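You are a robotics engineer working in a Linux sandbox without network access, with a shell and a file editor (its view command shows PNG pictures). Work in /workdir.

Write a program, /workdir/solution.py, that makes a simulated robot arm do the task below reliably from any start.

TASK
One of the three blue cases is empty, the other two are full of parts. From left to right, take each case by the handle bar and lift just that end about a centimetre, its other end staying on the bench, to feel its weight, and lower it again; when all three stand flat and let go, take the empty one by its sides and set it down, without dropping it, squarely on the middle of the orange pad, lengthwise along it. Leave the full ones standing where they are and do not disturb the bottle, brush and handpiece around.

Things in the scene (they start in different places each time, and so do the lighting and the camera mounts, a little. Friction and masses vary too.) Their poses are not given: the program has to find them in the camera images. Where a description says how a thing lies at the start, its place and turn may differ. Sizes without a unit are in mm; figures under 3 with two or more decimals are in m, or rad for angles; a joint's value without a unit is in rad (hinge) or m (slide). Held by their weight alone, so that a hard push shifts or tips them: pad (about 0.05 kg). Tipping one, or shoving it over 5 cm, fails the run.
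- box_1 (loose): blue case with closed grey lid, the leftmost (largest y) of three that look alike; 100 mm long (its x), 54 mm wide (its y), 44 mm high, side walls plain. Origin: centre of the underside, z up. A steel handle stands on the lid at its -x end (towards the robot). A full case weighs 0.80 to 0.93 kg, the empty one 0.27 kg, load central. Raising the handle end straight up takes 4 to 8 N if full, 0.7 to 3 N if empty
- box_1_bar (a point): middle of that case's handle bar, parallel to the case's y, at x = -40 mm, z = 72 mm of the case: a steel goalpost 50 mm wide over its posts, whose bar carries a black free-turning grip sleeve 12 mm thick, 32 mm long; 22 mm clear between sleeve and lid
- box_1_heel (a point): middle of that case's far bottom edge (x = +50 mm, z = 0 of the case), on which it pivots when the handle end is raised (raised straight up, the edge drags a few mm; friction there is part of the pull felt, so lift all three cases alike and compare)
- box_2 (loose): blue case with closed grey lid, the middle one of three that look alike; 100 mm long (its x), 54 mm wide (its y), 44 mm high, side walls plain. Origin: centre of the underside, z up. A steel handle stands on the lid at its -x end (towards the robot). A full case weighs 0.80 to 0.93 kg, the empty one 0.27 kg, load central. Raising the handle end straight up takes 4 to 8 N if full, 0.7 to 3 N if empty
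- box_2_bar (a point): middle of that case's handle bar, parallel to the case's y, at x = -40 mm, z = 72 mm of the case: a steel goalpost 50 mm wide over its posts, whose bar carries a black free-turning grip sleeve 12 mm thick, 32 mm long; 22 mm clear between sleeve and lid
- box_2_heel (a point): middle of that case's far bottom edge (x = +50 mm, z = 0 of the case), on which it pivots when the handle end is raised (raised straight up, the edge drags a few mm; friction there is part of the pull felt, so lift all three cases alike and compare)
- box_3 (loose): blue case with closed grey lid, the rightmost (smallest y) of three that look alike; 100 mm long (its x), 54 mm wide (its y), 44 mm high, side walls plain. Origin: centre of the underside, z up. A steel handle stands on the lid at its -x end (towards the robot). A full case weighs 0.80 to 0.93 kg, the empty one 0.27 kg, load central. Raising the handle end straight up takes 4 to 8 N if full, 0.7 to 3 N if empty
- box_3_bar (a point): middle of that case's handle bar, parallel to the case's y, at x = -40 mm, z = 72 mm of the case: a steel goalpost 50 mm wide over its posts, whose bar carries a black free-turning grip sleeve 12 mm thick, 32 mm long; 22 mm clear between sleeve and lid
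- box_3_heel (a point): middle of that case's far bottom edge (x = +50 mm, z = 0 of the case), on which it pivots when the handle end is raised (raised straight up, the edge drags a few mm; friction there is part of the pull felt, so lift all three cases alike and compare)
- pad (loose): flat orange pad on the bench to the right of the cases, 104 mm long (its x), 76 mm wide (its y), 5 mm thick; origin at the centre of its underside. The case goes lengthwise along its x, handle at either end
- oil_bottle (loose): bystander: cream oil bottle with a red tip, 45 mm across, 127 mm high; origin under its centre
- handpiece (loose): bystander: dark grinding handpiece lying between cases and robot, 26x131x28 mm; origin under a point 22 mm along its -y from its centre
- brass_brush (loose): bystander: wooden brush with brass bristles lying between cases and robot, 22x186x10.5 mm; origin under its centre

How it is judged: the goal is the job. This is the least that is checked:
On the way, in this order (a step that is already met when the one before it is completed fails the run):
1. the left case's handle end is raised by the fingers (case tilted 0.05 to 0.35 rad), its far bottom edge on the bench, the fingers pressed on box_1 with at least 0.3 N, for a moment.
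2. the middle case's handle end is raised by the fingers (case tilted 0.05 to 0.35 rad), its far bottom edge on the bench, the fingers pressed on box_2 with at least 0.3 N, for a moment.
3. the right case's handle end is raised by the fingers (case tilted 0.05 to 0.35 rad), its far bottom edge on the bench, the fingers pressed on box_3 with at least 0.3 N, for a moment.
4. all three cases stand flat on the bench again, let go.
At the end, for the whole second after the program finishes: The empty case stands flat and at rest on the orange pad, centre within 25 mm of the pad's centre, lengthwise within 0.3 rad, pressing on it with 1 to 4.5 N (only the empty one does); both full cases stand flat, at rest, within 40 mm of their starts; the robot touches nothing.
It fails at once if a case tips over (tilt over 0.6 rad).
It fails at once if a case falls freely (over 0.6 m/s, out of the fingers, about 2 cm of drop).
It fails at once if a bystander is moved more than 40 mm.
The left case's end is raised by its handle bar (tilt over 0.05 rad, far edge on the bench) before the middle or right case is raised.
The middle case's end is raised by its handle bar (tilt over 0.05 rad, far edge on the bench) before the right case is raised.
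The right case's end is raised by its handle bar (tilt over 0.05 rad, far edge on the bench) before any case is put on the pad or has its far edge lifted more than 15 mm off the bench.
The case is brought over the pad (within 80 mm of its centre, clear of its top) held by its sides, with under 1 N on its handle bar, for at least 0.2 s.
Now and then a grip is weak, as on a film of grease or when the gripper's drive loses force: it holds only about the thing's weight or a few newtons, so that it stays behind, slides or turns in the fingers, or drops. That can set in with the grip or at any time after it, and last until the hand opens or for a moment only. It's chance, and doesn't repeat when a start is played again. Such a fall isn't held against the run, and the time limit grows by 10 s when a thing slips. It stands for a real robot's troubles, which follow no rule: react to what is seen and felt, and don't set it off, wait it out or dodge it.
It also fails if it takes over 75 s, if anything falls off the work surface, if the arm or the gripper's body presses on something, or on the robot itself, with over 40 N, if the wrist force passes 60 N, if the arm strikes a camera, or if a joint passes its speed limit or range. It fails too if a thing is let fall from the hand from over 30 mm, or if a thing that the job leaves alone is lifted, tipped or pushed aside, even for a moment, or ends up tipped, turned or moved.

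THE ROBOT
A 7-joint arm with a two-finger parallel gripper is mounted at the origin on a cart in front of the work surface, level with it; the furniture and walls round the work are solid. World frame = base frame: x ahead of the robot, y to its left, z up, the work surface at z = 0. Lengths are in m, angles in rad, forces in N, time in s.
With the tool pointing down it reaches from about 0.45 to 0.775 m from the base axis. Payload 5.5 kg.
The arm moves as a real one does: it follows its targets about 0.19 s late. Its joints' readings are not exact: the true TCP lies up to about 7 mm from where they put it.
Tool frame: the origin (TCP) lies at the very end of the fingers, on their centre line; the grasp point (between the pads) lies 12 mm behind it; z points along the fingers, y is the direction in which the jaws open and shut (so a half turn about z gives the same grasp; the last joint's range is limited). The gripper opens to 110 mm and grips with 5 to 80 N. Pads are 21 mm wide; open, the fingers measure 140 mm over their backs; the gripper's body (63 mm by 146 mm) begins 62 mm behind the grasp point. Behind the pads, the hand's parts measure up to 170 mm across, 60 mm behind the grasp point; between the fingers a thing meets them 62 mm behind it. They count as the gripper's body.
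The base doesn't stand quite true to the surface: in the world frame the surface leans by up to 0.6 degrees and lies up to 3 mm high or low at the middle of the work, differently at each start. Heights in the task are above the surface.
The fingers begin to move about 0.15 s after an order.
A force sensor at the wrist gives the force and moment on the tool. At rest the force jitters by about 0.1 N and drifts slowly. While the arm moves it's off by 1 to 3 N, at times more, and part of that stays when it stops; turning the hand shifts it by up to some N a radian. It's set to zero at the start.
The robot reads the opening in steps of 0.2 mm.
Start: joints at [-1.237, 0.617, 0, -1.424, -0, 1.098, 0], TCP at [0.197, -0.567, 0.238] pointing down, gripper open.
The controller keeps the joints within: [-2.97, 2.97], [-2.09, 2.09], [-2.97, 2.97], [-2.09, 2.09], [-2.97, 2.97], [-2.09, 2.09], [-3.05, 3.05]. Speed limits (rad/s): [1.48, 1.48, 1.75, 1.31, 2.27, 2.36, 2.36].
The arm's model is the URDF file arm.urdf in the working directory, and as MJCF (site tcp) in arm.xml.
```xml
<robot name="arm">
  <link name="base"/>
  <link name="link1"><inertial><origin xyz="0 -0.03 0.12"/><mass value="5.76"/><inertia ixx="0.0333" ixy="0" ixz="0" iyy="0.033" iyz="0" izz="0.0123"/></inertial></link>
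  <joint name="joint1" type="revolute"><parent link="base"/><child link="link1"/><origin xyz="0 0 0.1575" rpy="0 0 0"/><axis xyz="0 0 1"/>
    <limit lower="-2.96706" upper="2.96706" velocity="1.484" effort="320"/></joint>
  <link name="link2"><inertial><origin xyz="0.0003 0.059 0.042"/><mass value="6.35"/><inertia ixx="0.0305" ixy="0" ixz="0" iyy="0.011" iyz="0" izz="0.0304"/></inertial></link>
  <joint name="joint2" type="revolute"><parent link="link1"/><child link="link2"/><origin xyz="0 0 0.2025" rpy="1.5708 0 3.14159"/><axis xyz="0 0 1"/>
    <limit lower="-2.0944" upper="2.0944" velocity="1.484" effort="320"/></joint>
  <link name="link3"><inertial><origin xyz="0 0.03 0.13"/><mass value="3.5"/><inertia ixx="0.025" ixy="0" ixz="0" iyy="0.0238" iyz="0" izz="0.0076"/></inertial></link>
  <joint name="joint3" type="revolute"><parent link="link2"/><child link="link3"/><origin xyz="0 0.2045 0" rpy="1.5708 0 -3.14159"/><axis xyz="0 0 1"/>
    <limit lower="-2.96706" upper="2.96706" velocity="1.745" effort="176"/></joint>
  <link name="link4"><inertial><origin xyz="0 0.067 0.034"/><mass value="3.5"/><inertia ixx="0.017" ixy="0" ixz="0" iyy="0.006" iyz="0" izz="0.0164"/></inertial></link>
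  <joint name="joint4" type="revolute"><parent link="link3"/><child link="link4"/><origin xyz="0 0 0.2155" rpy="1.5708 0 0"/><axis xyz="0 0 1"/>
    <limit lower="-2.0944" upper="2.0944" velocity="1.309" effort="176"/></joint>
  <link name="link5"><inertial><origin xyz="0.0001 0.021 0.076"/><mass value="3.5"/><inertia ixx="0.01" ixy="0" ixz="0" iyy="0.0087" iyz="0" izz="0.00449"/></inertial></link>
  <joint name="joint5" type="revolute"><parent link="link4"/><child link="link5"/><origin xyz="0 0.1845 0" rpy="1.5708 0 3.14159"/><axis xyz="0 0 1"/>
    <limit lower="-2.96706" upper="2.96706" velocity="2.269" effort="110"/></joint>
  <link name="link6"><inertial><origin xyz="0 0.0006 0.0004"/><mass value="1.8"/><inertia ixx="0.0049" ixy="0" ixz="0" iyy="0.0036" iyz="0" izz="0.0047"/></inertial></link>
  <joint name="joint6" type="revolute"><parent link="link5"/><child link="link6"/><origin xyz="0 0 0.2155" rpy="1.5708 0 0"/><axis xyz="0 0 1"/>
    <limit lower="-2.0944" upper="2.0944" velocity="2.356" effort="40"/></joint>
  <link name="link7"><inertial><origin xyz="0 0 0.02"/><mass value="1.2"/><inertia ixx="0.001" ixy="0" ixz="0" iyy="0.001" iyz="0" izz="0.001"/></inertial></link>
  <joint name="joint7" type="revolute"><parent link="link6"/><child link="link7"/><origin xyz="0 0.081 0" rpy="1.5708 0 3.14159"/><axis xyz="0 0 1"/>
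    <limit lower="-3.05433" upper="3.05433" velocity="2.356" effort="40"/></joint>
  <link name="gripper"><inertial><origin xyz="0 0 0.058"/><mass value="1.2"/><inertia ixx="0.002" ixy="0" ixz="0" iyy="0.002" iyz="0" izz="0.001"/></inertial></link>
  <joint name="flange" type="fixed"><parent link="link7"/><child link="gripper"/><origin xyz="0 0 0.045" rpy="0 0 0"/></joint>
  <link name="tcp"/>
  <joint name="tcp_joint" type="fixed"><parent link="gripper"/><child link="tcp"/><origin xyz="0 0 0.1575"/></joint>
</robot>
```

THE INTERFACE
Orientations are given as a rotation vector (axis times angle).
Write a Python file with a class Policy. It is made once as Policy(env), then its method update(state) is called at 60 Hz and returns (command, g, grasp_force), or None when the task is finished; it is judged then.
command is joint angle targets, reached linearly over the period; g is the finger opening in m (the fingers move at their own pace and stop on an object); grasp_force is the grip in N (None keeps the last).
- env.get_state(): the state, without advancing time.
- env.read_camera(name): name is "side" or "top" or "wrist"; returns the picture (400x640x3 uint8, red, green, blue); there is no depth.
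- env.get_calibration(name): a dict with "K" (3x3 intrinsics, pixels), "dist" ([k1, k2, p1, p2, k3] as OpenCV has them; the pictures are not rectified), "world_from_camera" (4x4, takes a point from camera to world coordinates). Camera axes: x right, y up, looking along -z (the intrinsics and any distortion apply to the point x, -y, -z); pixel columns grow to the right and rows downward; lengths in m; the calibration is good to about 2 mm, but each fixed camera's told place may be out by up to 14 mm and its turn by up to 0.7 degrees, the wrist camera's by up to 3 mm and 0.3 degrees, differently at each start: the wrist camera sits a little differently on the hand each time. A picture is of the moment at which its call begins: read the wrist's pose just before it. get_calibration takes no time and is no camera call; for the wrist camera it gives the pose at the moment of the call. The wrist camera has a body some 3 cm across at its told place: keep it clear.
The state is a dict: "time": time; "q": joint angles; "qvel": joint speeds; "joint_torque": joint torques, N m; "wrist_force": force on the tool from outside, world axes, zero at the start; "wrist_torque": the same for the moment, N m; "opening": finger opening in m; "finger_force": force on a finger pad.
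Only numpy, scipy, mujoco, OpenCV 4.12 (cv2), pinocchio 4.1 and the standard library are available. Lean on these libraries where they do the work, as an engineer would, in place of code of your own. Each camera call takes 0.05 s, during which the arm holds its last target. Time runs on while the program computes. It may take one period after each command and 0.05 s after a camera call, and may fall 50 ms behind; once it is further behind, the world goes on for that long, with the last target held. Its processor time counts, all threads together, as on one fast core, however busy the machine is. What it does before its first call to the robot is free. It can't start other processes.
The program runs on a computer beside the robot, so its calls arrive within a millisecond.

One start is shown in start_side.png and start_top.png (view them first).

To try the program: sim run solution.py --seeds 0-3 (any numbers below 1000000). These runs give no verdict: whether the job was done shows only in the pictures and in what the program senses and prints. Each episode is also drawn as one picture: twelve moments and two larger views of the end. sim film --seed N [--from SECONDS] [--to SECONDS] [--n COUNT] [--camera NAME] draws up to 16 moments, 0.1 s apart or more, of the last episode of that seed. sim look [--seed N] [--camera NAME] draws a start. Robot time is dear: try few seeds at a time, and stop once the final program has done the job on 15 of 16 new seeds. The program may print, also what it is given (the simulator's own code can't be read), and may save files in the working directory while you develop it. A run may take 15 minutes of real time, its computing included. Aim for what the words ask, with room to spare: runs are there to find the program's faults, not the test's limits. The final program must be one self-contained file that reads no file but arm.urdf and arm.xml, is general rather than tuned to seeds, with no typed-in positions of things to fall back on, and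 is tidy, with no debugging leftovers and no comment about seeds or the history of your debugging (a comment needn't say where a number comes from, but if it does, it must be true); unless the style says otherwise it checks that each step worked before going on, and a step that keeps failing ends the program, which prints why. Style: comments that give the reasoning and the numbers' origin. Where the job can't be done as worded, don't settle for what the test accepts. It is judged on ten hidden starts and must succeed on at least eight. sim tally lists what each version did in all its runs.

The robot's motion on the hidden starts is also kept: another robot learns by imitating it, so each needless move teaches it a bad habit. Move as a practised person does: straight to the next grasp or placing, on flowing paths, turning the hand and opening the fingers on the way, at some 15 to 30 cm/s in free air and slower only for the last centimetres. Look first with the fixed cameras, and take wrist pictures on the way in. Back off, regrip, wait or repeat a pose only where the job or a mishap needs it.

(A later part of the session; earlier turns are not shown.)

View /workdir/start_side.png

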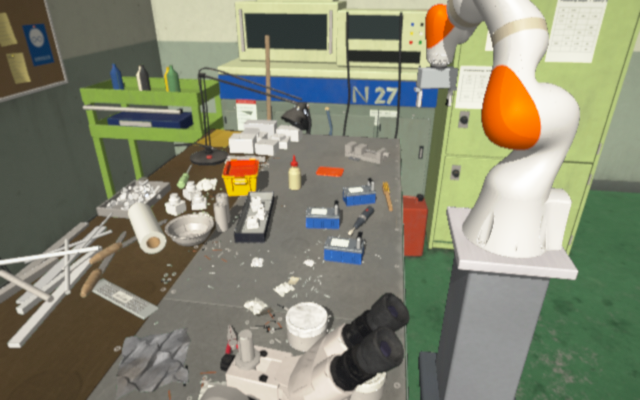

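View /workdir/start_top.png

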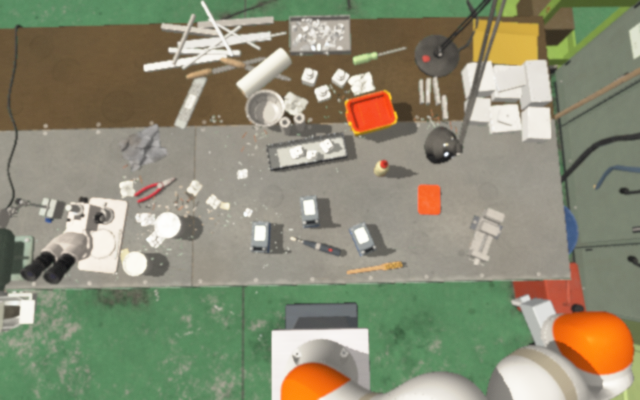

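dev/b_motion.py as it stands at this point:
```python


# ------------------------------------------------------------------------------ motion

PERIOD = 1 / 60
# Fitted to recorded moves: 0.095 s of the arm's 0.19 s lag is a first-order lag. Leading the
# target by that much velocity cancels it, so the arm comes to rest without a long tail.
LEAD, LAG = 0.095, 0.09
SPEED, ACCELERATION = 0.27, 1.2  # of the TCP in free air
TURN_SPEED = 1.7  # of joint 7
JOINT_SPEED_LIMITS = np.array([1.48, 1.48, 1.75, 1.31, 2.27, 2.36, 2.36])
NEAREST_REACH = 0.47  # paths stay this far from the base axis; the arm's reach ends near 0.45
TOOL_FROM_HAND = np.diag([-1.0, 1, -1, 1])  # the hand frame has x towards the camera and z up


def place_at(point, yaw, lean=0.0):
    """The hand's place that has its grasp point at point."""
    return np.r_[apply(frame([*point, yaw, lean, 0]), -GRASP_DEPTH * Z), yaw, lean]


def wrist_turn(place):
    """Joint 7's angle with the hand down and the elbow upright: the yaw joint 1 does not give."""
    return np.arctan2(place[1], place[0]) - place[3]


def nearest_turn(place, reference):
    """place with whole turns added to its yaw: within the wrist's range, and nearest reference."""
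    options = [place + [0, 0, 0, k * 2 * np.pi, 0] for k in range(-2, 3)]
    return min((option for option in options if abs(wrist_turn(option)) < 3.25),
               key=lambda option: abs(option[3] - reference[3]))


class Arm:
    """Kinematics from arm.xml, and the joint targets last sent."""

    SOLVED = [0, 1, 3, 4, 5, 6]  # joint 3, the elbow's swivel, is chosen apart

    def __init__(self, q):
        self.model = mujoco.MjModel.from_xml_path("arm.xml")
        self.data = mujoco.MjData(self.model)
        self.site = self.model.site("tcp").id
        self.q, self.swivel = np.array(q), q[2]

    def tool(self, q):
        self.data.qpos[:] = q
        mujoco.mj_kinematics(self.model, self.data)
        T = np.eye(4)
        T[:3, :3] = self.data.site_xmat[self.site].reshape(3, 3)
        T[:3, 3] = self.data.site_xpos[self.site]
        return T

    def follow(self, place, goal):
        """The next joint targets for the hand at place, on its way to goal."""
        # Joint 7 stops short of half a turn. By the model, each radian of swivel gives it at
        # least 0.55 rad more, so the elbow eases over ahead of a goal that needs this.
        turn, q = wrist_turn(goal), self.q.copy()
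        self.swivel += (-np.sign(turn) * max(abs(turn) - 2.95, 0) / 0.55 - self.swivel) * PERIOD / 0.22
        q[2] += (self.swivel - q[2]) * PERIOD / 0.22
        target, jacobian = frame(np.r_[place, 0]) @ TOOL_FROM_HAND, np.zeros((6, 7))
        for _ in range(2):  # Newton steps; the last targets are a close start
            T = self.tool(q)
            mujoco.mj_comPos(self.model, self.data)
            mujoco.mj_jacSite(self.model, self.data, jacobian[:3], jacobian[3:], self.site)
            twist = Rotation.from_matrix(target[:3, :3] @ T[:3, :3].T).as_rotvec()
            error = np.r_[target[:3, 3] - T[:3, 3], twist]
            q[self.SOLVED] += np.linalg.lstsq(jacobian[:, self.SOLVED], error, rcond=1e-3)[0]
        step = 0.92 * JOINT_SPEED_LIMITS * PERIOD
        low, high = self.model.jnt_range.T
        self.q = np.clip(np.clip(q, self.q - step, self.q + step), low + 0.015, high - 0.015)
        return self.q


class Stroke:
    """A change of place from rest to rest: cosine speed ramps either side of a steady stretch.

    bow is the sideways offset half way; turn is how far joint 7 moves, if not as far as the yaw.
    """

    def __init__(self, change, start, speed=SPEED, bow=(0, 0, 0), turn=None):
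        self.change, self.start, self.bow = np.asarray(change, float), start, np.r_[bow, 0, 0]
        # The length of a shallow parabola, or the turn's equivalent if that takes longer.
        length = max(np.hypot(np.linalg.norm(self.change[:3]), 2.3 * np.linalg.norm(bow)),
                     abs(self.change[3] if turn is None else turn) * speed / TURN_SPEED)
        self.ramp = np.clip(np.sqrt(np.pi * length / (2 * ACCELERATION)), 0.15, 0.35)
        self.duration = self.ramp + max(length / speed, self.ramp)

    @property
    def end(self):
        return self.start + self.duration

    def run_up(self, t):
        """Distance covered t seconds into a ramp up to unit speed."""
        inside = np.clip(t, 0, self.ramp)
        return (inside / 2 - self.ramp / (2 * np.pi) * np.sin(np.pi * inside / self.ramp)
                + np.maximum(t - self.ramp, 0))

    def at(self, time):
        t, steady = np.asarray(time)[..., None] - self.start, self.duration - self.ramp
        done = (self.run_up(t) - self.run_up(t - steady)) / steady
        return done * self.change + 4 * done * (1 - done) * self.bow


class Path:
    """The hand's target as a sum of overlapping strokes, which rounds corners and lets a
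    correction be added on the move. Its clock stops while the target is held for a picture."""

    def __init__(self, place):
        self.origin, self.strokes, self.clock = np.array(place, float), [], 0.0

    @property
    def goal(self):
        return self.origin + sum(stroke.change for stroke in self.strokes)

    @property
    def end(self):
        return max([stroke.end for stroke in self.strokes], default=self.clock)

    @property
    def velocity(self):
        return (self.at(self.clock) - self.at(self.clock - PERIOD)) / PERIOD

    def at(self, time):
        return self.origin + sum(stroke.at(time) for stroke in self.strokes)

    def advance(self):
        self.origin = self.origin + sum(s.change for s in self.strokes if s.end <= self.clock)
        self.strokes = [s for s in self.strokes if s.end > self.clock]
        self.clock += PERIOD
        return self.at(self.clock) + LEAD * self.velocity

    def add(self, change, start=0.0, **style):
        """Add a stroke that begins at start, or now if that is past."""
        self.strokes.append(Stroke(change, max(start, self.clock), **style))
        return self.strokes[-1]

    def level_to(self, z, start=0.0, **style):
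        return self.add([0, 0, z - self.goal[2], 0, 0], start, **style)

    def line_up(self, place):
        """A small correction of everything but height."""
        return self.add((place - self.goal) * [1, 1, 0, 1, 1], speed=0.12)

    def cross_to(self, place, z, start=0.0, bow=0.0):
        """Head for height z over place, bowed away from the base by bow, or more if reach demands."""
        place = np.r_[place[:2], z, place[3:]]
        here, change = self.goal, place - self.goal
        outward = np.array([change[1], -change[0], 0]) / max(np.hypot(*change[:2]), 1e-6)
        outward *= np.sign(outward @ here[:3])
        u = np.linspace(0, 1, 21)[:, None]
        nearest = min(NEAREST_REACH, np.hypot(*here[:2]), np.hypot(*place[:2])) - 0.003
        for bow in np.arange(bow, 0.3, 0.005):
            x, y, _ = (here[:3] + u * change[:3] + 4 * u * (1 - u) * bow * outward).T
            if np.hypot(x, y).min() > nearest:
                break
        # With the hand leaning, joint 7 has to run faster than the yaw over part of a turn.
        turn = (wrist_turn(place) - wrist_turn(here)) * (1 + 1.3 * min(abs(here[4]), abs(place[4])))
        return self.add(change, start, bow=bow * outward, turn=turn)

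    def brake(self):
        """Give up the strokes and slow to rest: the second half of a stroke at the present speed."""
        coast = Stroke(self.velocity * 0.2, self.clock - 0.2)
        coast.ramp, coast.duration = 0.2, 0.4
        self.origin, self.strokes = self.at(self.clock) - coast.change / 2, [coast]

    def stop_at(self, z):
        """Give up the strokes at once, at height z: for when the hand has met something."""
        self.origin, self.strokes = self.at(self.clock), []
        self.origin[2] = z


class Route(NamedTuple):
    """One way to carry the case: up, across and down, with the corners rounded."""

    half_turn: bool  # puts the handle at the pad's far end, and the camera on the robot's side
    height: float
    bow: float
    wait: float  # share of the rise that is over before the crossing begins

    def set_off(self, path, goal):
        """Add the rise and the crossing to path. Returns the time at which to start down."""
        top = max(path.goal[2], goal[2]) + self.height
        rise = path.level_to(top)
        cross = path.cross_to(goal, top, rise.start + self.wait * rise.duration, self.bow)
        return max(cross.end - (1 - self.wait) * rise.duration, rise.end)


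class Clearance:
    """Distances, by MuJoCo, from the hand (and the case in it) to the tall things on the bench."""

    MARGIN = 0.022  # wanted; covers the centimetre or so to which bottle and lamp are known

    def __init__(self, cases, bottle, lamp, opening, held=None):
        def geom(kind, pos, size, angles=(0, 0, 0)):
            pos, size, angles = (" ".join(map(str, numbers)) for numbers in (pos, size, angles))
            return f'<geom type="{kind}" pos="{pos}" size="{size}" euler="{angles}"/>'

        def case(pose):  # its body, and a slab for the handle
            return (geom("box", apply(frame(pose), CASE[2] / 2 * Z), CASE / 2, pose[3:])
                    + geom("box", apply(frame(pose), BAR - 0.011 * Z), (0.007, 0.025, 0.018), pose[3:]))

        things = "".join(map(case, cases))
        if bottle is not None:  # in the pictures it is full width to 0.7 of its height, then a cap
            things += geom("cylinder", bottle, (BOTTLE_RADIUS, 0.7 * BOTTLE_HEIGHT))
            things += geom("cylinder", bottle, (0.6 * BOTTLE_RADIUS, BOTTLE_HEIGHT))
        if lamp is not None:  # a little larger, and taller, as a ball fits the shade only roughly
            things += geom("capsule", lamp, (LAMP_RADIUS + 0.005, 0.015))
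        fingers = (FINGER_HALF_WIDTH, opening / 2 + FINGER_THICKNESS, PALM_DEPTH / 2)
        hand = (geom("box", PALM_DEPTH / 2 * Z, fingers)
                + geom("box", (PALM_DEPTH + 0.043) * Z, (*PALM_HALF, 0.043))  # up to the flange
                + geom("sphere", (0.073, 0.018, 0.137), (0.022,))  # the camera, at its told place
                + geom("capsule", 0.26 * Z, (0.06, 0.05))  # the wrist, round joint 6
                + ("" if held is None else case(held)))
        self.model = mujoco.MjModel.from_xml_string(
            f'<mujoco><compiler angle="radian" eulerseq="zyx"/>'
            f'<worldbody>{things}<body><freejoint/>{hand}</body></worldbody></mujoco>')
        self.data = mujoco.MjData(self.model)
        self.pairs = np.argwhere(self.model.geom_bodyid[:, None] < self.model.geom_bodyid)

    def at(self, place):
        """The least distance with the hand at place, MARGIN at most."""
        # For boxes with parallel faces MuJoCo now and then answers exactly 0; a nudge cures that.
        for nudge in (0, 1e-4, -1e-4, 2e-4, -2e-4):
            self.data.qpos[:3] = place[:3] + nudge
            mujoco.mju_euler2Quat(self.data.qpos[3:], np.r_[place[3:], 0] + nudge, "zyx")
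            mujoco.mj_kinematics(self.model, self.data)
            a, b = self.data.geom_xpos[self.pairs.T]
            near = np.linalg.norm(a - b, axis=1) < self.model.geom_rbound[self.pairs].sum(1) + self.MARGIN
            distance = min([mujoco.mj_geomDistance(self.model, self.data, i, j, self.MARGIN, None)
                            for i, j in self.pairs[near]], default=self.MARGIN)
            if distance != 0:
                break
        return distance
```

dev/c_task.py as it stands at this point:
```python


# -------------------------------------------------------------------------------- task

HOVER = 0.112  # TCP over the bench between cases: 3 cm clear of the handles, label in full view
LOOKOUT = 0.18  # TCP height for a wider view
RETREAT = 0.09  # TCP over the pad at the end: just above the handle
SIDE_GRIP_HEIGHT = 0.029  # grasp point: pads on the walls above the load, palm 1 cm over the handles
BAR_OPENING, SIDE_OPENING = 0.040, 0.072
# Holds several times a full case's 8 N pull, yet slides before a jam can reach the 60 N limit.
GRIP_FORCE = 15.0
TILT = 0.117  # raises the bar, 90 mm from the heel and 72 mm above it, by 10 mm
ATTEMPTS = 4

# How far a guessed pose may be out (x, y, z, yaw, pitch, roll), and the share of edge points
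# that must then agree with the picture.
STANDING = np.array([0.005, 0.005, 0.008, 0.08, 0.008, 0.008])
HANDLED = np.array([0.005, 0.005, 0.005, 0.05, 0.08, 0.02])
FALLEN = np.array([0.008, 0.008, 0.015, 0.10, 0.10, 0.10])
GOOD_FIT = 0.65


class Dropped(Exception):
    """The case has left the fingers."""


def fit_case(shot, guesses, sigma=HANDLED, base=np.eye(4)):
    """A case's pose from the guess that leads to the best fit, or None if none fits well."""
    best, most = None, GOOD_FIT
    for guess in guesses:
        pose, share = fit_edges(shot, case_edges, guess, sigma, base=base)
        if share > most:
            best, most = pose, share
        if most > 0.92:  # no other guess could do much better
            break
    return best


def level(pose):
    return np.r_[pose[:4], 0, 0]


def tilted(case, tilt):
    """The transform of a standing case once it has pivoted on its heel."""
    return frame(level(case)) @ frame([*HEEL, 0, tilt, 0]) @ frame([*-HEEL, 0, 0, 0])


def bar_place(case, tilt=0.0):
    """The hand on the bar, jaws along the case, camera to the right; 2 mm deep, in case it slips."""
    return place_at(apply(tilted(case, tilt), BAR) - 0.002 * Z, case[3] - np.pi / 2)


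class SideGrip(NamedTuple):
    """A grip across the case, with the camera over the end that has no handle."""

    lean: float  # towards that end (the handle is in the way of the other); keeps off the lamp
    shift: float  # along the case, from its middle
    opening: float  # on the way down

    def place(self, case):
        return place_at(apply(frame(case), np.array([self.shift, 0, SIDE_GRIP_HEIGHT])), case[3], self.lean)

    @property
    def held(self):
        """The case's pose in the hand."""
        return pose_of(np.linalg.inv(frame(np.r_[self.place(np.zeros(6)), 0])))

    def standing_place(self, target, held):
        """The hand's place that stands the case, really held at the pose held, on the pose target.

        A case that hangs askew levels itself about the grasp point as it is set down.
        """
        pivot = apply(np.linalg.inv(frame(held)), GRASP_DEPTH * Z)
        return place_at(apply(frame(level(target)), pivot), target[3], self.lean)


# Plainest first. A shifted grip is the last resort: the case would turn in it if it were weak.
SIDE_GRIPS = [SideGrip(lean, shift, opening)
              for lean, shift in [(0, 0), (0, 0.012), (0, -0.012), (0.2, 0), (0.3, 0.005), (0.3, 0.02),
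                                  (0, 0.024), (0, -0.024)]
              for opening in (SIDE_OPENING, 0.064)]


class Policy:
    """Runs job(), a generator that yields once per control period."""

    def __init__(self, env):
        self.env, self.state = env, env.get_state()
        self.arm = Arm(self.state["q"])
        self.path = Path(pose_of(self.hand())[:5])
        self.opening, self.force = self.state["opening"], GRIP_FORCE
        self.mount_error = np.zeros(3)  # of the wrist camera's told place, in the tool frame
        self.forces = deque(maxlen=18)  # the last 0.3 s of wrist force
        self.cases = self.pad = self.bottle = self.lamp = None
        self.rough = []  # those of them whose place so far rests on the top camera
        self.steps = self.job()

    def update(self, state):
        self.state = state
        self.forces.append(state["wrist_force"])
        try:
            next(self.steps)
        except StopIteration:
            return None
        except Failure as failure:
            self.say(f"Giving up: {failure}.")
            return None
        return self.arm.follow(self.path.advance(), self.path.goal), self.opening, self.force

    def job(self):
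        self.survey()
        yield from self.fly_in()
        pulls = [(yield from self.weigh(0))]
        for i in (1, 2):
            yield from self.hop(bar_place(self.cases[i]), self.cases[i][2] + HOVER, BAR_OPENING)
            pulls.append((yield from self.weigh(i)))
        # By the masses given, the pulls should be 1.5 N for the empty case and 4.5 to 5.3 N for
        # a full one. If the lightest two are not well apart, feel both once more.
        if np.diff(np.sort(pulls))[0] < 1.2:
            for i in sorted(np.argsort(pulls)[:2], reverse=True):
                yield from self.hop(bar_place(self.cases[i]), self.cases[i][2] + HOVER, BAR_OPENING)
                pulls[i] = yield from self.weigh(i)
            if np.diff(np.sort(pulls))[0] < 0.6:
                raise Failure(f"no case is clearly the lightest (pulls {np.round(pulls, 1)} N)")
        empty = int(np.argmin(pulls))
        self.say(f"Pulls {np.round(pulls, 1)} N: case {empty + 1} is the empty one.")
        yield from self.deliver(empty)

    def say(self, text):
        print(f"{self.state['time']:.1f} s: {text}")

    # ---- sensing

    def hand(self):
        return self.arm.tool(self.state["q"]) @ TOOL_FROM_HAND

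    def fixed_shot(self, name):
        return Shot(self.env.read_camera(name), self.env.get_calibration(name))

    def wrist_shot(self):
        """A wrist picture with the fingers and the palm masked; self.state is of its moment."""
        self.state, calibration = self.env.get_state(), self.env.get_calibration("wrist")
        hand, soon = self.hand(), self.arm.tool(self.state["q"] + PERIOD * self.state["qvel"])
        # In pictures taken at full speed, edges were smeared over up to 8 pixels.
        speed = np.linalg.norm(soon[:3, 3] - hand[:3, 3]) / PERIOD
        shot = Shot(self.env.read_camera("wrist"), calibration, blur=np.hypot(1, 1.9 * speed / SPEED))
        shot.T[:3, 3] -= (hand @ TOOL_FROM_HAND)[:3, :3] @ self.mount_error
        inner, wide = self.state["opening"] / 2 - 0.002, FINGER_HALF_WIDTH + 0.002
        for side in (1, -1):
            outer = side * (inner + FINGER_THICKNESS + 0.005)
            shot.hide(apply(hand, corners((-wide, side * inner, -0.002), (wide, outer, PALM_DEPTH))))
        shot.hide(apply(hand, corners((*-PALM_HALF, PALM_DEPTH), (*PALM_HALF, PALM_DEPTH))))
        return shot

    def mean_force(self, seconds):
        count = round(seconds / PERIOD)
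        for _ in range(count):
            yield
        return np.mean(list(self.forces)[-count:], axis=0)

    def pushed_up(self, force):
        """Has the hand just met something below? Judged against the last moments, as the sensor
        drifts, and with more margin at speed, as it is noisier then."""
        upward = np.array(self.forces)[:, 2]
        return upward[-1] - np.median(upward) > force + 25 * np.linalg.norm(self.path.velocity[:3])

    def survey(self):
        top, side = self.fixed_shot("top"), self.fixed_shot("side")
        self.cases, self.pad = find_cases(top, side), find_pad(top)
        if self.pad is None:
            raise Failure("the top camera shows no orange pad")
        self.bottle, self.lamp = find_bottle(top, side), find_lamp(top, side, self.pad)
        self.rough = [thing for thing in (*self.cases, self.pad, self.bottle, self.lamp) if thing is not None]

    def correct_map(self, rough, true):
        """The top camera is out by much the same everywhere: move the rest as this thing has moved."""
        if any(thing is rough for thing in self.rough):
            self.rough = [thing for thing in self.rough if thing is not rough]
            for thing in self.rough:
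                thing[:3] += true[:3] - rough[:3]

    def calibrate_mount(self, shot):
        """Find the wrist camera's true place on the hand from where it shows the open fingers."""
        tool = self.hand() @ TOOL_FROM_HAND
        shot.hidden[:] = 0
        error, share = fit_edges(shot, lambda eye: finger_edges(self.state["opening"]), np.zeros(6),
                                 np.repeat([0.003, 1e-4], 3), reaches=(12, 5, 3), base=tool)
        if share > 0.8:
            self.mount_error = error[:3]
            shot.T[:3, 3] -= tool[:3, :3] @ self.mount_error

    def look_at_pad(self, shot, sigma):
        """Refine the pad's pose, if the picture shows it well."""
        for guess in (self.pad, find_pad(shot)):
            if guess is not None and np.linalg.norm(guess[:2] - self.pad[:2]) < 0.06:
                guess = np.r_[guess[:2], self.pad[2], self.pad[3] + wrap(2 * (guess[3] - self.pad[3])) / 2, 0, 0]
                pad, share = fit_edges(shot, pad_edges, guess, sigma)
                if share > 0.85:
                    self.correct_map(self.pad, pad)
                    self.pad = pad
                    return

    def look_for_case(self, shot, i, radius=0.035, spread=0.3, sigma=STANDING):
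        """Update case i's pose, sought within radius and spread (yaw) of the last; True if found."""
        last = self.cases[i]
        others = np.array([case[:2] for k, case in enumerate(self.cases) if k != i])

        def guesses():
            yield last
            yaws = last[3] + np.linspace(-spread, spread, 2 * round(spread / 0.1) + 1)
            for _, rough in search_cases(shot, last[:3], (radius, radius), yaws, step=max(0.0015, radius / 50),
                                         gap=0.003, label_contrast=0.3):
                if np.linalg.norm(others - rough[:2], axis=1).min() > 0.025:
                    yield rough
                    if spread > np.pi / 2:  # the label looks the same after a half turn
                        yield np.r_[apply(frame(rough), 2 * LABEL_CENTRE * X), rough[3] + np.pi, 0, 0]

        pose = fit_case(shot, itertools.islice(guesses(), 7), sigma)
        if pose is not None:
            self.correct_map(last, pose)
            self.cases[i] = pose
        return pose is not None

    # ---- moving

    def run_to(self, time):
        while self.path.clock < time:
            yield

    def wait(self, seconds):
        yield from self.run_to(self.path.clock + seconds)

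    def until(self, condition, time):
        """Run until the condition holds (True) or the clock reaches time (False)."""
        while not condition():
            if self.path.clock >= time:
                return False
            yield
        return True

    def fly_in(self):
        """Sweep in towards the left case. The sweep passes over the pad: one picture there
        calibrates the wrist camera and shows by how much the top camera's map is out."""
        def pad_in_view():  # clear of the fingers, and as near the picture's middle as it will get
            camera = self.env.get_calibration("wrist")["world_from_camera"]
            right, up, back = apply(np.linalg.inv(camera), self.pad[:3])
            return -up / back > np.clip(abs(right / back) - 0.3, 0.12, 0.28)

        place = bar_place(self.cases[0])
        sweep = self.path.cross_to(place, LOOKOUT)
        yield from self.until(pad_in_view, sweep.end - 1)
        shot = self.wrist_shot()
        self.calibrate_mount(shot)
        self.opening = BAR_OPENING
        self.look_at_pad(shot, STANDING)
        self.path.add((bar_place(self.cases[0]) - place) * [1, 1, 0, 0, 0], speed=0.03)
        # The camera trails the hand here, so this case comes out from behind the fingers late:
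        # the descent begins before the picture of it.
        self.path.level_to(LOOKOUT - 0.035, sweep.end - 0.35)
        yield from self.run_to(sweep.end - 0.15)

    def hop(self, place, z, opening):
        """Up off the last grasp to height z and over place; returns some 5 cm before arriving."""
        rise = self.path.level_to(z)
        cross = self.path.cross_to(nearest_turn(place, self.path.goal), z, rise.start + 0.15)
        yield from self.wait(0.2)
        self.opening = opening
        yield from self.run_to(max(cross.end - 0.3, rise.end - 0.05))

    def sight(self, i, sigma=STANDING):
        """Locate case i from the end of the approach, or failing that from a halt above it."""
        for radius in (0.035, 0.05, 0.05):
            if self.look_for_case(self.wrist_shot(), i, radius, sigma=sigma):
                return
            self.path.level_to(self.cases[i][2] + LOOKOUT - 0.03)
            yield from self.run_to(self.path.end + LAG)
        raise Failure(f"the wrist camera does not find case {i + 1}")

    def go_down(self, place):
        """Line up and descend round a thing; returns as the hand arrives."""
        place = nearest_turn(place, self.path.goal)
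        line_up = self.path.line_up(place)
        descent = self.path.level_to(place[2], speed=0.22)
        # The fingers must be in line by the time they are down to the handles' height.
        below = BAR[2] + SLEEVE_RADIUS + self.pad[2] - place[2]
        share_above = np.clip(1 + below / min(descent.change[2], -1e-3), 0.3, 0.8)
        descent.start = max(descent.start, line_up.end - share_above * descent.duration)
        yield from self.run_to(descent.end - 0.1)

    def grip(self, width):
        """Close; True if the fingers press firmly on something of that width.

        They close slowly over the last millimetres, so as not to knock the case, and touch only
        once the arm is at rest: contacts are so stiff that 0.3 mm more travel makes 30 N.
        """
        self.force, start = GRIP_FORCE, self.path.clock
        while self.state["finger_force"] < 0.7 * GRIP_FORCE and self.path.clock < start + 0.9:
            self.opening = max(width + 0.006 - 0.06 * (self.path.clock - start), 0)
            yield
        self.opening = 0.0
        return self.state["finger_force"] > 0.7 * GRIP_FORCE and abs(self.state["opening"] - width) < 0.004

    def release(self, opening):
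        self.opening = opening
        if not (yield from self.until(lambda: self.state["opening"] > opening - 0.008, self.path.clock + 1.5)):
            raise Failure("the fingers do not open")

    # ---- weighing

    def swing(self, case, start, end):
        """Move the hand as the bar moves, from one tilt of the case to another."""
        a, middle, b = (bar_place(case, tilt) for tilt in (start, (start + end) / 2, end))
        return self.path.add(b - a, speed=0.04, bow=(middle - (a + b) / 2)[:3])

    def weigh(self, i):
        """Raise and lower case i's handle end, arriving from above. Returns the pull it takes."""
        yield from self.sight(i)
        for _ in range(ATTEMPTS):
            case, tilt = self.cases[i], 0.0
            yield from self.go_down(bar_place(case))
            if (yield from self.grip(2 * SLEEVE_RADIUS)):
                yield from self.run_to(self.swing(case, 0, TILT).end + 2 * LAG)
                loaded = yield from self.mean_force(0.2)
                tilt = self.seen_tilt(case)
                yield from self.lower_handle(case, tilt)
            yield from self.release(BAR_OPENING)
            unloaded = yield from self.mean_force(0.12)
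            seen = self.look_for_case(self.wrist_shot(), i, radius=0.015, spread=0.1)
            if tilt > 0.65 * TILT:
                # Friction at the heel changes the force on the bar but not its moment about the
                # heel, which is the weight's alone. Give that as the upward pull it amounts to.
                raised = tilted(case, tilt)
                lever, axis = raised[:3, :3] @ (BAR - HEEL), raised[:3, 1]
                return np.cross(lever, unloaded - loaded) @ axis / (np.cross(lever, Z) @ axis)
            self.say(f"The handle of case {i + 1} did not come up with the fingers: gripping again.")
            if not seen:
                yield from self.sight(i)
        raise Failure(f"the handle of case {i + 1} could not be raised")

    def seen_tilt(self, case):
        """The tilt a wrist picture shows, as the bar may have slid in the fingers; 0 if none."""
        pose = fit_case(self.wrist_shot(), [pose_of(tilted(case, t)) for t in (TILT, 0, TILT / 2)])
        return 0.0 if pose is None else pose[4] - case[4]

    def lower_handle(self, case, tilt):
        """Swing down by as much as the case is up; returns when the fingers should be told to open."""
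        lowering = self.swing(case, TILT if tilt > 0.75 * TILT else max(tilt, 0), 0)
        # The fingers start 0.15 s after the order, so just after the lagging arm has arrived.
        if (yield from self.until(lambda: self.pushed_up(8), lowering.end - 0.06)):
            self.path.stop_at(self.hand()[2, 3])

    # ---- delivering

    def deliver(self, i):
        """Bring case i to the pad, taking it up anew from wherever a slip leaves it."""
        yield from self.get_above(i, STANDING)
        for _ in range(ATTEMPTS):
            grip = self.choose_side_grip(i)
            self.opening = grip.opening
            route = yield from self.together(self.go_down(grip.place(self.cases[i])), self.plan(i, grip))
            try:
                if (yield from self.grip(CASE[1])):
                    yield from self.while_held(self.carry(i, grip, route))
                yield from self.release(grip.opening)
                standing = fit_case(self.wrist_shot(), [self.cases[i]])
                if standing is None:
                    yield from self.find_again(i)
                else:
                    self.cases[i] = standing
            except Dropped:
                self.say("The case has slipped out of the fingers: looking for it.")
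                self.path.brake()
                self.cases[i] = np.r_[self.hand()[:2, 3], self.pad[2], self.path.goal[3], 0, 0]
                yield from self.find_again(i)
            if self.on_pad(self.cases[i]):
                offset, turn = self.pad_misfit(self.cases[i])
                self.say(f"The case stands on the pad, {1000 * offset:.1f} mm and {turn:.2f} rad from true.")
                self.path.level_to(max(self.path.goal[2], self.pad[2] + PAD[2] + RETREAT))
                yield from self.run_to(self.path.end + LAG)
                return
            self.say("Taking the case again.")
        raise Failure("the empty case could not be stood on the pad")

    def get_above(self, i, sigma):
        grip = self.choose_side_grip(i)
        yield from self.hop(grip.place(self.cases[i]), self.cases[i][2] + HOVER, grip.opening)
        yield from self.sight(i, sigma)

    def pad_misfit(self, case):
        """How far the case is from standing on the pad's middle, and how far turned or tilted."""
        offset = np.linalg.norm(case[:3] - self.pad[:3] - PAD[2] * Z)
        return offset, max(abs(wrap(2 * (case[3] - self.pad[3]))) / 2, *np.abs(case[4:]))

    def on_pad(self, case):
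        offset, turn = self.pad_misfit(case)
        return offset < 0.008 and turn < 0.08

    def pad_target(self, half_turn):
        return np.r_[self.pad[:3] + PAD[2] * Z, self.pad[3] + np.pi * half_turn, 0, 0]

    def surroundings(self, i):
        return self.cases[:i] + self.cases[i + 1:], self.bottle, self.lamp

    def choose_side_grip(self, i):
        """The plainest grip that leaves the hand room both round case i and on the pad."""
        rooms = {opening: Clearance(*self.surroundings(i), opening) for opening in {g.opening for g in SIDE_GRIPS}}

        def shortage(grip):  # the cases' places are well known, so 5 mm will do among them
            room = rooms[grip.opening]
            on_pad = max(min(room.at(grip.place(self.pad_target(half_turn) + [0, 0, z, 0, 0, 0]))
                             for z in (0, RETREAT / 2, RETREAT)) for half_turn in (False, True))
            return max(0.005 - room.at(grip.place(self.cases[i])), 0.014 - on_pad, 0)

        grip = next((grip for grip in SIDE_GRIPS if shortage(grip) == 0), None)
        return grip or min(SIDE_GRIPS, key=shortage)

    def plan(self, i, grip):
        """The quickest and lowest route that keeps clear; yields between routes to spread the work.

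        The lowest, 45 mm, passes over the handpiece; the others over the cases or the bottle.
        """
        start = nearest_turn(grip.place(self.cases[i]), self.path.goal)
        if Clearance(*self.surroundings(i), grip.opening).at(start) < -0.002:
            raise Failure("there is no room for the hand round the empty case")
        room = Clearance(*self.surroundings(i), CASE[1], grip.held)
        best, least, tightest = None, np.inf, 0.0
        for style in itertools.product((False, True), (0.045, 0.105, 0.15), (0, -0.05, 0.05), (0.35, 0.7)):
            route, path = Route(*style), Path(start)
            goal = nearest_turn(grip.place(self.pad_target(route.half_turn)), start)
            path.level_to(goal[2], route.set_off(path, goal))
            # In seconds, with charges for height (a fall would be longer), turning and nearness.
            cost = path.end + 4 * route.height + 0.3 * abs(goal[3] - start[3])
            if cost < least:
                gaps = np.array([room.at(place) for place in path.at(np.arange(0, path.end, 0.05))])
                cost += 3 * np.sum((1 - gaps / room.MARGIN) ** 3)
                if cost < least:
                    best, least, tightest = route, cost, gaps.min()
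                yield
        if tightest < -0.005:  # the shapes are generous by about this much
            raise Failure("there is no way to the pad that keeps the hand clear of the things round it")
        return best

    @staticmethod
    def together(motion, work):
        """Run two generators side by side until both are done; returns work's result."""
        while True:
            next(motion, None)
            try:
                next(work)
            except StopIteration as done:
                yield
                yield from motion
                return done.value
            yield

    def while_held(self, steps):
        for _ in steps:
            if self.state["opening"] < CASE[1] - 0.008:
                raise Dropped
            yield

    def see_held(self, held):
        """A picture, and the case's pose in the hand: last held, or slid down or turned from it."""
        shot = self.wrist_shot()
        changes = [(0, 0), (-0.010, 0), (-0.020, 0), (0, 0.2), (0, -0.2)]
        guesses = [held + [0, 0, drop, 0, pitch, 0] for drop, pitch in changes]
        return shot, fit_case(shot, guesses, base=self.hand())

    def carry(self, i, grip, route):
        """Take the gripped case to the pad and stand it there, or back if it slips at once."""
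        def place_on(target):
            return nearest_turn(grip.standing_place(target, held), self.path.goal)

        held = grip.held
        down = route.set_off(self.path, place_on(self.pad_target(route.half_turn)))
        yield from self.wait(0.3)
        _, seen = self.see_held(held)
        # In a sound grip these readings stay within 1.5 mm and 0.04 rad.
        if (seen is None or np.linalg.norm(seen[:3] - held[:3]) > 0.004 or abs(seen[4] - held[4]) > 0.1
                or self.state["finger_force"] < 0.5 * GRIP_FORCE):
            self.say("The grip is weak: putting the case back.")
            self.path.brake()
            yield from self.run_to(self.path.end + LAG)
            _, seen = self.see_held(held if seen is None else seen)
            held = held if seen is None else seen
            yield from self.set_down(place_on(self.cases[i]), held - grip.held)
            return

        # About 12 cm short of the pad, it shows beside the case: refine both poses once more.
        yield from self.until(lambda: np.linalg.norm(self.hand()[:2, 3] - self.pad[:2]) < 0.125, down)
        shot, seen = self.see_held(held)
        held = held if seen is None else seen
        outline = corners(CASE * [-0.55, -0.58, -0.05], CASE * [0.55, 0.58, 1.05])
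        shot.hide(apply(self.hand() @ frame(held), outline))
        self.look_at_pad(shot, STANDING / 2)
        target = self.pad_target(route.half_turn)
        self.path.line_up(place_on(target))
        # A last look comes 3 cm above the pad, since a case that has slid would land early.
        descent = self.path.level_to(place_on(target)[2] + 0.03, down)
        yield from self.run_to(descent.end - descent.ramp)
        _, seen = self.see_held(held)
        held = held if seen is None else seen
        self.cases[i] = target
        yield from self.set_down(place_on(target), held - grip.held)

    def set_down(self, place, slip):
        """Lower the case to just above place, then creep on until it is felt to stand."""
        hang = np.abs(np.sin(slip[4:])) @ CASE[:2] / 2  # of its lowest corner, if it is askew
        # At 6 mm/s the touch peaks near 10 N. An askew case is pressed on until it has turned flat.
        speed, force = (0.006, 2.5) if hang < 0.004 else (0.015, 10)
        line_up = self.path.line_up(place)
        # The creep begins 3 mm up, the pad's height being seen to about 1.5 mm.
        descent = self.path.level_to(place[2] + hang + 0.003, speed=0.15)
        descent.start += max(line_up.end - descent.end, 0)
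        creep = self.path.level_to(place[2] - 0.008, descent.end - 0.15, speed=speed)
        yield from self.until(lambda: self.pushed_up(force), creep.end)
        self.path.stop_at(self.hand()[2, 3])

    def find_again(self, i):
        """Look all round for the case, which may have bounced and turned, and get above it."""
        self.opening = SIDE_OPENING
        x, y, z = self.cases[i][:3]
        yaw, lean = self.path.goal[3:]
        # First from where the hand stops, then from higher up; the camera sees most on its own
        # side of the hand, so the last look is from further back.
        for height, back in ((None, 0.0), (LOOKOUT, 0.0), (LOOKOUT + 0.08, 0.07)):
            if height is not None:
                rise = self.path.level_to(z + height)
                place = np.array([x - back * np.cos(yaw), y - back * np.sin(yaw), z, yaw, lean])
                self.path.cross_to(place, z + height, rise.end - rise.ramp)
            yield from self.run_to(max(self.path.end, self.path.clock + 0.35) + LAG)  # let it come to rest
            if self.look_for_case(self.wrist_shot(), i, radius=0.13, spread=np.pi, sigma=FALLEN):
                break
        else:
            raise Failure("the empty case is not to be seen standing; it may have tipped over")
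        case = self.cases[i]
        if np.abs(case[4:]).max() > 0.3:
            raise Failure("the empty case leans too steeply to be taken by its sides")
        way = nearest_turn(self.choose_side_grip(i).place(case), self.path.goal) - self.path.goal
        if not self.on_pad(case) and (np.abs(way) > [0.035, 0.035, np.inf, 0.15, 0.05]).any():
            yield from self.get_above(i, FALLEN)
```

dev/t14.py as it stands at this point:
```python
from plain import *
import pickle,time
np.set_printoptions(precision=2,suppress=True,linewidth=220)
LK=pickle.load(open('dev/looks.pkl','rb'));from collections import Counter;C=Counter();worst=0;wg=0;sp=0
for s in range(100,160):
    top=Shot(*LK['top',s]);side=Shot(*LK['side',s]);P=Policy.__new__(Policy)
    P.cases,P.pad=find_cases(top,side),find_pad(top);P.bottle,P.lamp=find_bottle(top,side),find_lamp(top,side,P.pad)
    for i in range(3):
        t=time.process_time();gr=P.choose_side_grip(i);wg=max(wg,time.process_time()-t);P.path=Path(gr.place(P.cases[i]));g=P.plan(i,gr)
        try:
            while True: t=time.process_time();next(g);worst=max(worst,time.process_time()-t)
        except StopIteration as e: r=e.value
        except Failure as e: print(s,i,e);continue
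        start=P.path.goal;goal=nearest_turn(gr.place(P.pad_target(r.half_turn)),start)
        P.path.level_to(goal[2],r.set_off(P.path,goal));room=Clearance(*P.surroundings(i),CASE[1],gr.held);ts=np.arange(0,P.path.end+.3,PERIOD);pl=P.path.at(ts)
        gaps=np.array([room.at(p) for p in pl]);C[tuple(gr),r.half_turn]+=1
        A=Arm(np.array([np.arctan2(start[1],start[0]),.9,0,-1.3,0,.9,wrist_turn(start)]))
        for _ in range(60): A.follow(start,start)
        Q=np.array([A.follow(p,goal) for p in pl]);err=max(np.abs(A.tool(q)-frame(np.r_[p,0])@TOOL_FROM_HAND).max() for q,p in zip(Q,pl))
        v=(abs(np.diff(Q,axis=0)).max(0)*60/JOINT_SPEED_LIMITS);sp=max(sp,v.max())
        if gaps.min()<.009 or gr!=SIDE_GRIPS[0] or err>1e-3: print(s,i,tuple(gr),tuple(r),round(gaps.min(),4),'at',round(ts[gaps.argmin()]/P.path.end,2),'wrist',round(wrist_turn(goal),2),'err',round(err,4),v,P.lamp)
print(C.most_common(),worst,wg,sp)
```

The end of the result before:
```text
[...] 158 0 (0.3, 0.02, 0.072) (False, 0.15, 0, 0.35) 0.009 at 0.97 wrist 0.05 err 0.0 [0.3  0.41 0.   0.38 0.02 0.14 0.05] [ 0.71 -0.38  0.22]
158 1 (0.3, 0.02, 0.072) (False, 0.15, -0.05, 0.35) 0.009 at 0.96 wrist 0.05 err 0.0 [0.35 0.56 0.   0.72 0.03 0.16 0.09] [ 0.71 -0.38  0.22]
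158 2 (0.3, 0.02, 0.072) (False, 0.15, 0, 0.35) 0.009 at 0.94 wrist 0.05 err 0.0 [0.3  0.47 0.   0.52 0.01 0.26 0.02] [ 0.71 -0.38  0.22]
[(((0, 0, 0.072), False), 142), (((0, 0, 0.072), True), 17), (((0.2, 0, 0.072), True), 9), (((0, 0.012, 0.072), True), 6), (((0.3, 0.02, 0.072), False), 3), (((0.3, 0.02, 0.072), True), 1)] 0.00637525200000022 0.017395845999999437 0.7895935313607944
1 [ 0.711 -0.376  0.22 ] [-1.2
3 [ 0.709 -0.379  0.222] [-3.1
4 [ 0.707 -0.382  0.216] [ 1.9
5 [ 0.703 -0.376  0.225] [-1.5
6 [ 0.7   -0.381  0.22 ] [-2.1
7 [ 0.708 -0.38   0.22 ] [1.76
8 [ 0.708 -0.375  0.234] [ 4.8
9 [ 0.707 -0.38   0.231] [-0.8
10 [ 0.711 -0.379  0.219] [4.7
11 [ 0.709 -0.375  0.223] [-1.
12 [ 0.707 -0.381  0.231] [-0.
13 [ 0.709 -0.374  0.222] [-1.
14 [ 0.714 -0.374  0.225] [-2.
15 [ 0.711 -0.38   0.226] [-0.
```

```bash
cd /workdir; python3 - <<'E'
def sub(s,a,b):
    assert s.count(a)==1,(s.count(a),a); return s.replace(a,b)
s=open('dev/b_motion.py').read()
a=s.index("class Route");b=s.index("class Clearance")
s=s[:a]+'''class Route(NamedTuple):
    """One way to carry the case: up, across and down, with the corners rounded."""

    half_turn: bool  # puts the handle at the pad's far end, and the camera on the robot's side
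    height: float
    bow: float
    wait: float  # share of the rise that is over before the crossing begins
    glide: float  # seconds before arriving at which a high route starts to sink to the lowest

    HEIGHTS = (0.045, 0.105, 0.15)  # 2 cm or so over the handpiece, the cases and the bottle

    def set_off(self, path, goal):
        """Add all but the last descent to path. Returns the time at which that should start."""
        floor = max(path.goal[2], goal[2])
        rise = path.level_to(floor + self.height)
        cross = path.cross_to(goal, floor + self.height, rise.start + self.wait * rise.duration, self.bow)
        if self.glide:
            path.level_to(floor + self.HEIGHTS[0], max(cross.end - self.glide, rise.end), speed=0.12)
        return max(cross.end - 0.5 * (1 - self.wait), rise.end)


ROUTES = [Route(*style) for style in itertools.product((False, True), Route.HEIGHTS, (0, -0.05, 0.05),
                                                       (0.35, 0.7), (0.9, 0))
          if style[1] > Route.HEIGHTS[0] or not style[4]]


'''+s[b:]
s=sub(s,'''def nearest_turn(''','''def within_reach(place):
    """By arm.xml, the wrist's centre lies 283.5 mm behind the TCP and gets at most 820 mm from the
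    shoulder; the last 25 mm are left alone, as the elbow races there."""
    return np.linalg.norm(apply(frame(np.r_[place, 0]), 0.2835 * Z) - 0.36 * Z) < 0.795


def nearest_turn(''')
open('dev/b_motion.py','w').write(s)
s=open('dev/c_task.py').read()
s=sub(s,'''(0.3, 0.005), (0.3, 0.02),
                                  (0, 0.024), (0, -0.024)]''','''(0.3, 0.005), (0.3, 0.02),
                                  (0.42, 0.02), (0, 0.024), (0, -0.024)]''')
s=sub(s,'''        grip = next((grip for grip in SIDE_GRIPS if shortage(grip) == 0), None)
        return grip or min(SIDE_GRIPS, key=shortage)
''','''        grips = [grip for grip in SIDE_GRIPS if within_reach(grip.place(self.cases[i]))]
        if not grips:
            raise Failure("the empty case is out of reach")
        return next((grip for grip in grips if shortage(grip) == 0), None) or min(grips, key=shortage)
''')
a=s.index("    def plan(");b=s.index("    @staticmethod\n    def together")
s=s[:a]+'''    def plan(self, i, grip):
        """The quickest and lowest route that keeps clear; yields now and then to spread the work."""
        start = nearest_turn(grip.place(self.cases[i]), self.path.goal)
        others, bottle, lamp = self.surroundings(i)
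        if Clearance(others, None, None, grip.opening).at(start) < 0:
            raise Failure("the other cases leave the hand no room round the empty one")
        room = Clearance(others, bottle, lamp, CASE[1], grip.held)
        best, least, tightest = None, np.inf, 0.0
        for count, route in enumerate(ROUTES):
            path, goal = Path(start), nearest_turn(grip.place(self.pad_target(route.half_turn)), start)
            path.level_to(goal[2], route.set_off(path, goal))
            places = path.at(np.arange(0, path.end, 0.05))
            # In seconds, with charges for height (a fall would be longer), turning and nearness.
            cost = path.end + 6 * places[:, 2].mean() + 0.3 * abs(goal[3] - start[3])
            if cost < least:
                gaps = np.array([room.at(place) for place in places])
                cost += 3 * np.sum((1 - gaps / room.MARGIN) ** 3)
                if cost < least:
                    best, least, tightest = route, cost, gaps.min()
            if count % 3 == 0:
                yield
        if tightest < -0.01:  # palm and lamp are drawn larger than life by at least this much
            raise Failure("there is no way to the pad that keeps the hand clear of the things round it")
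        return best

'''+s[b:]
open('dev/c_task.py','w').write(s)
E
cat dev/a_vision.py dev/b_motion.py dev/c_task.py > dev/plain.py; sed -i 's/C\[tuple(gr),r.half_turn\]/C[tuple(r)]/' dev/t14.py; python3 dev/t14.py
```

```text
103 0 (0.2, 0, 0.072) (True, 0.105, -0.05, 0.35, 0.9) 0.0194 at 0.74 wrist 2.63 err 0.0 [0.37 0.42 0.   0.52 0.12 0.16 0.58] [ 0.71 -0.39  0.22]
103 1 (0.2, 0, 0.072) (True, 0.105, -0.05, 0.35, 0.9) 0.0178 at 0.72 wrist 2.63 err 0.0 [0.38 0.39 0.   0.48 0.13 0.15 0.68] [ 0.71 -0.39  0.22]
103 2 (0.2, 0, 0.072) (True, 0.045, -0.05, 0.35, 0) 0.0118 at 0.0 wrist 2.63 err 0.0 [0.19 0.22 0.   0.16 0.13 0.12 0.72] [ 0.71 -0.39  0.22]
111 0 (0.42, 0.02, 0.072) (True, 0.105, -0.05, 0.35, 0.9) 0.0114 at 0.86 wrist 2.18 err 0.0 [0.38 0.45 0.   0.63 0.1  0.2  0.36] [ 0.71 -0.38  0.22]
111 1 (0.42, 0.02, 0.072) (True, 0.045, -0.05, 0.35, 0) 0.0028 at 0.0 wrist 2.18 err 0.0 [0.34 0.23 0.   0.08 0.16 0.21 0.49] [ 0.71 -0.38  0.22]
111 2 (0.42, 0.02, 0.072) (True, 0.105, -0.05, 0.35, 0.9) -0.0086 at 0.0 wrist 2.18 err 0.0 [0.24 0.36 0.   0.45 0.17 0.29 0.38] [ 0.71 -0.38  0.22]
116 0 (0, 0.012, 0.072) (True, 0.105, 0, 0.35, 0.9) 0.01 at 0.0 wrist -3.03 err 0.0 [0.41 0.36 0.14 0.5  0.14 0.21 0.7 ] [ 0.71 -0.38  0.22]
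116 1 (0, 0.012, 0.072) (True, 0.105, -0.05, 0.35, 0.9) 0.0167 at 0.96 wrist -3.03 err 0.0 [0.33 0.38 0.14 0.57 0.13 0.2  0.75] [ 0.71 -0.38  0.22]
116 2 (0, 0.012, 0.072) (True, 0.045, -0.05, 0.35, 0) 0.0167 at 0.96 wrist -3.03 err 0.0 [0.24 0.26 0.14 0.39 0.14 0.16 0.75] [ 0.71 -0.38  0.22]
126 0 (0.2, 0, 0.072) (True, 0.105, 0, 0.35, 0.9) 0.022 at 0.0 wrist 2.69 err 0.0 [0.4  0.36 0.   0.4  0.12 0.17 0.58] [ 0.71 -0.39  0.22]
126 1 (0.2, 0, 0.072) (True, 0.105, -0.05, 0.35, 0.9) 0.022 at 0.0 wrist 2.69 err 0.0 [0.37 0.34 0.   0.38 0.15 0.18 0.78] [ 0.71 -0.39  0.22]
126 2 (0.2, 0, 0.072) (True, 0.045, -0.05, 0.35, 0) 0.022 at 0.0 wrist 2.69 err 0.0 [0.26 0.23 0.   0.26 0.15 0.12 0.75] [ 0.71 -0.39  0.22]
129 2 (0, 0, 0.072) (False, 0.105, -0.05, 0.35, 0.9) 0.0081 at 0.0 wrist -1.03 err 0.0 [0.3  0.4  0.   0.55 0.   0.16 0.23] [ 0.71 -0.39  0.22]
147 0 (0, 0.012, 0.072) (True, 0.105, -0.05, 0.35, 0.9) 0.0137 at 0.77 wrist 2.71 err 0.0 [0.31 0.42 0.   0.51 0.   0.14 0.63] [ 0.72 -0.38  0.22]
147 1 (0, 0.012, 0.072) (True, 0.105, -0.05, 0.35, 0.9) 0.0203 at 0.96 wrist 2.71 err 0.0 [0.26 0.37 0.   0.56 0.   0.18 0.77] [ 0.72 -0.38  0.22]
147 2 (0, 0.012, 0.072) (True, 0.045, -0.05, 0.35, 0) 0.0203 at 0.96 wrist 2.71 err 0.0 [0.19 0.26 0.   0.44 0.   0.15 0.79] [ 0.72 -0.38  0.22]
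155 0 (0.2, 0, 0.072) (True, 0.15, -0.05, 0.35, 0.9) 0.0167 at 0.84 wrist 2.61 err 0.0 [0.4  0.47 0.   0.47 0.1  0.18 0.58] [ 0.71 -0.38  0.22]
155 1 (0.2, 0, 0.072) (True, 0.15, -0.05, 0.35, 0.9) 0.016 at 0.82 wrist 2.61 err 0.0 [0.37 0.37 0.   0.36 0.12 0.18 0.74] [ 0.71 -0.38  0.22]
155 2 (0.2, 0, 0.072) (True, 0.045, -0.05, 0.35, 0) 0.016 at 0.37 wrist 2.61 err 0.0 [0.17 0.22 0.   0.15 0.12 0.12 0.71] [ 0.71 -0.38  0.22]
158 0 (0.42, 0.02, 0.072) (False, 0.15, 0, 0.35, 0) 0.0098 at 0.87 wrist 0.05 err 0.0 [0.3  0.41 0.   0.55 0.02 0.16 0.05] [ 0.71 -0.38  0.22]
158 1 (0.42, 0.02, 0.072) (False, 0.15, -0.05, 0.35, 0.9) 0.0099 at 0.7 wrist 0.05 err 0.0 [0.35 0.51 0.   0.9  0.04 0.18 0.09] [ 0.71 -0.38  0.22]
158 2 (0.42, 0.02, 0.072) (False, 0.105, -0.05, 0.35, 0.9) 0.0127 at 0.84 wrist 0.05 err 0.0241 [0.33 0.56 0.   0.92 0.03 0.26 0.06] [ 0.71 -0.38  0.22]
[((False, 0.105, 0, 0.35, 0.9), 65), ((False, 0.045, 0, 0.35, 0), 45), ((True, 0.105, -0.05, 0.35, 0.9), 13), ((False, 0.105, 0, 0.35, 0), 12), ((True, 0.045, -0.05, 0.35, 0), 11), ((False, 0.105, -0.05, 0.35, 0.9), 9), ((True, 0.105, 0, 0.35, 0.9), 8), ((False, 0.045, -0.05, 0.35, 0), 7), ((False, 0.105, 0.05, 0.35, 0.9), 3), ((False, 0.045, 0.05, 0.35, 0), 2), ((True, 0.15, -0.05, 0.35, 0.9), 2), ((True, 0.045, 0, 0.35, 0), 1), ((False, 0.15, 0, 0.35, 0), 1), ((False, 0.15, -0.05, 0.35, 0.9), 1)] 0.007974553000000384 0.02208426799999952 0.9200000000000014
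```

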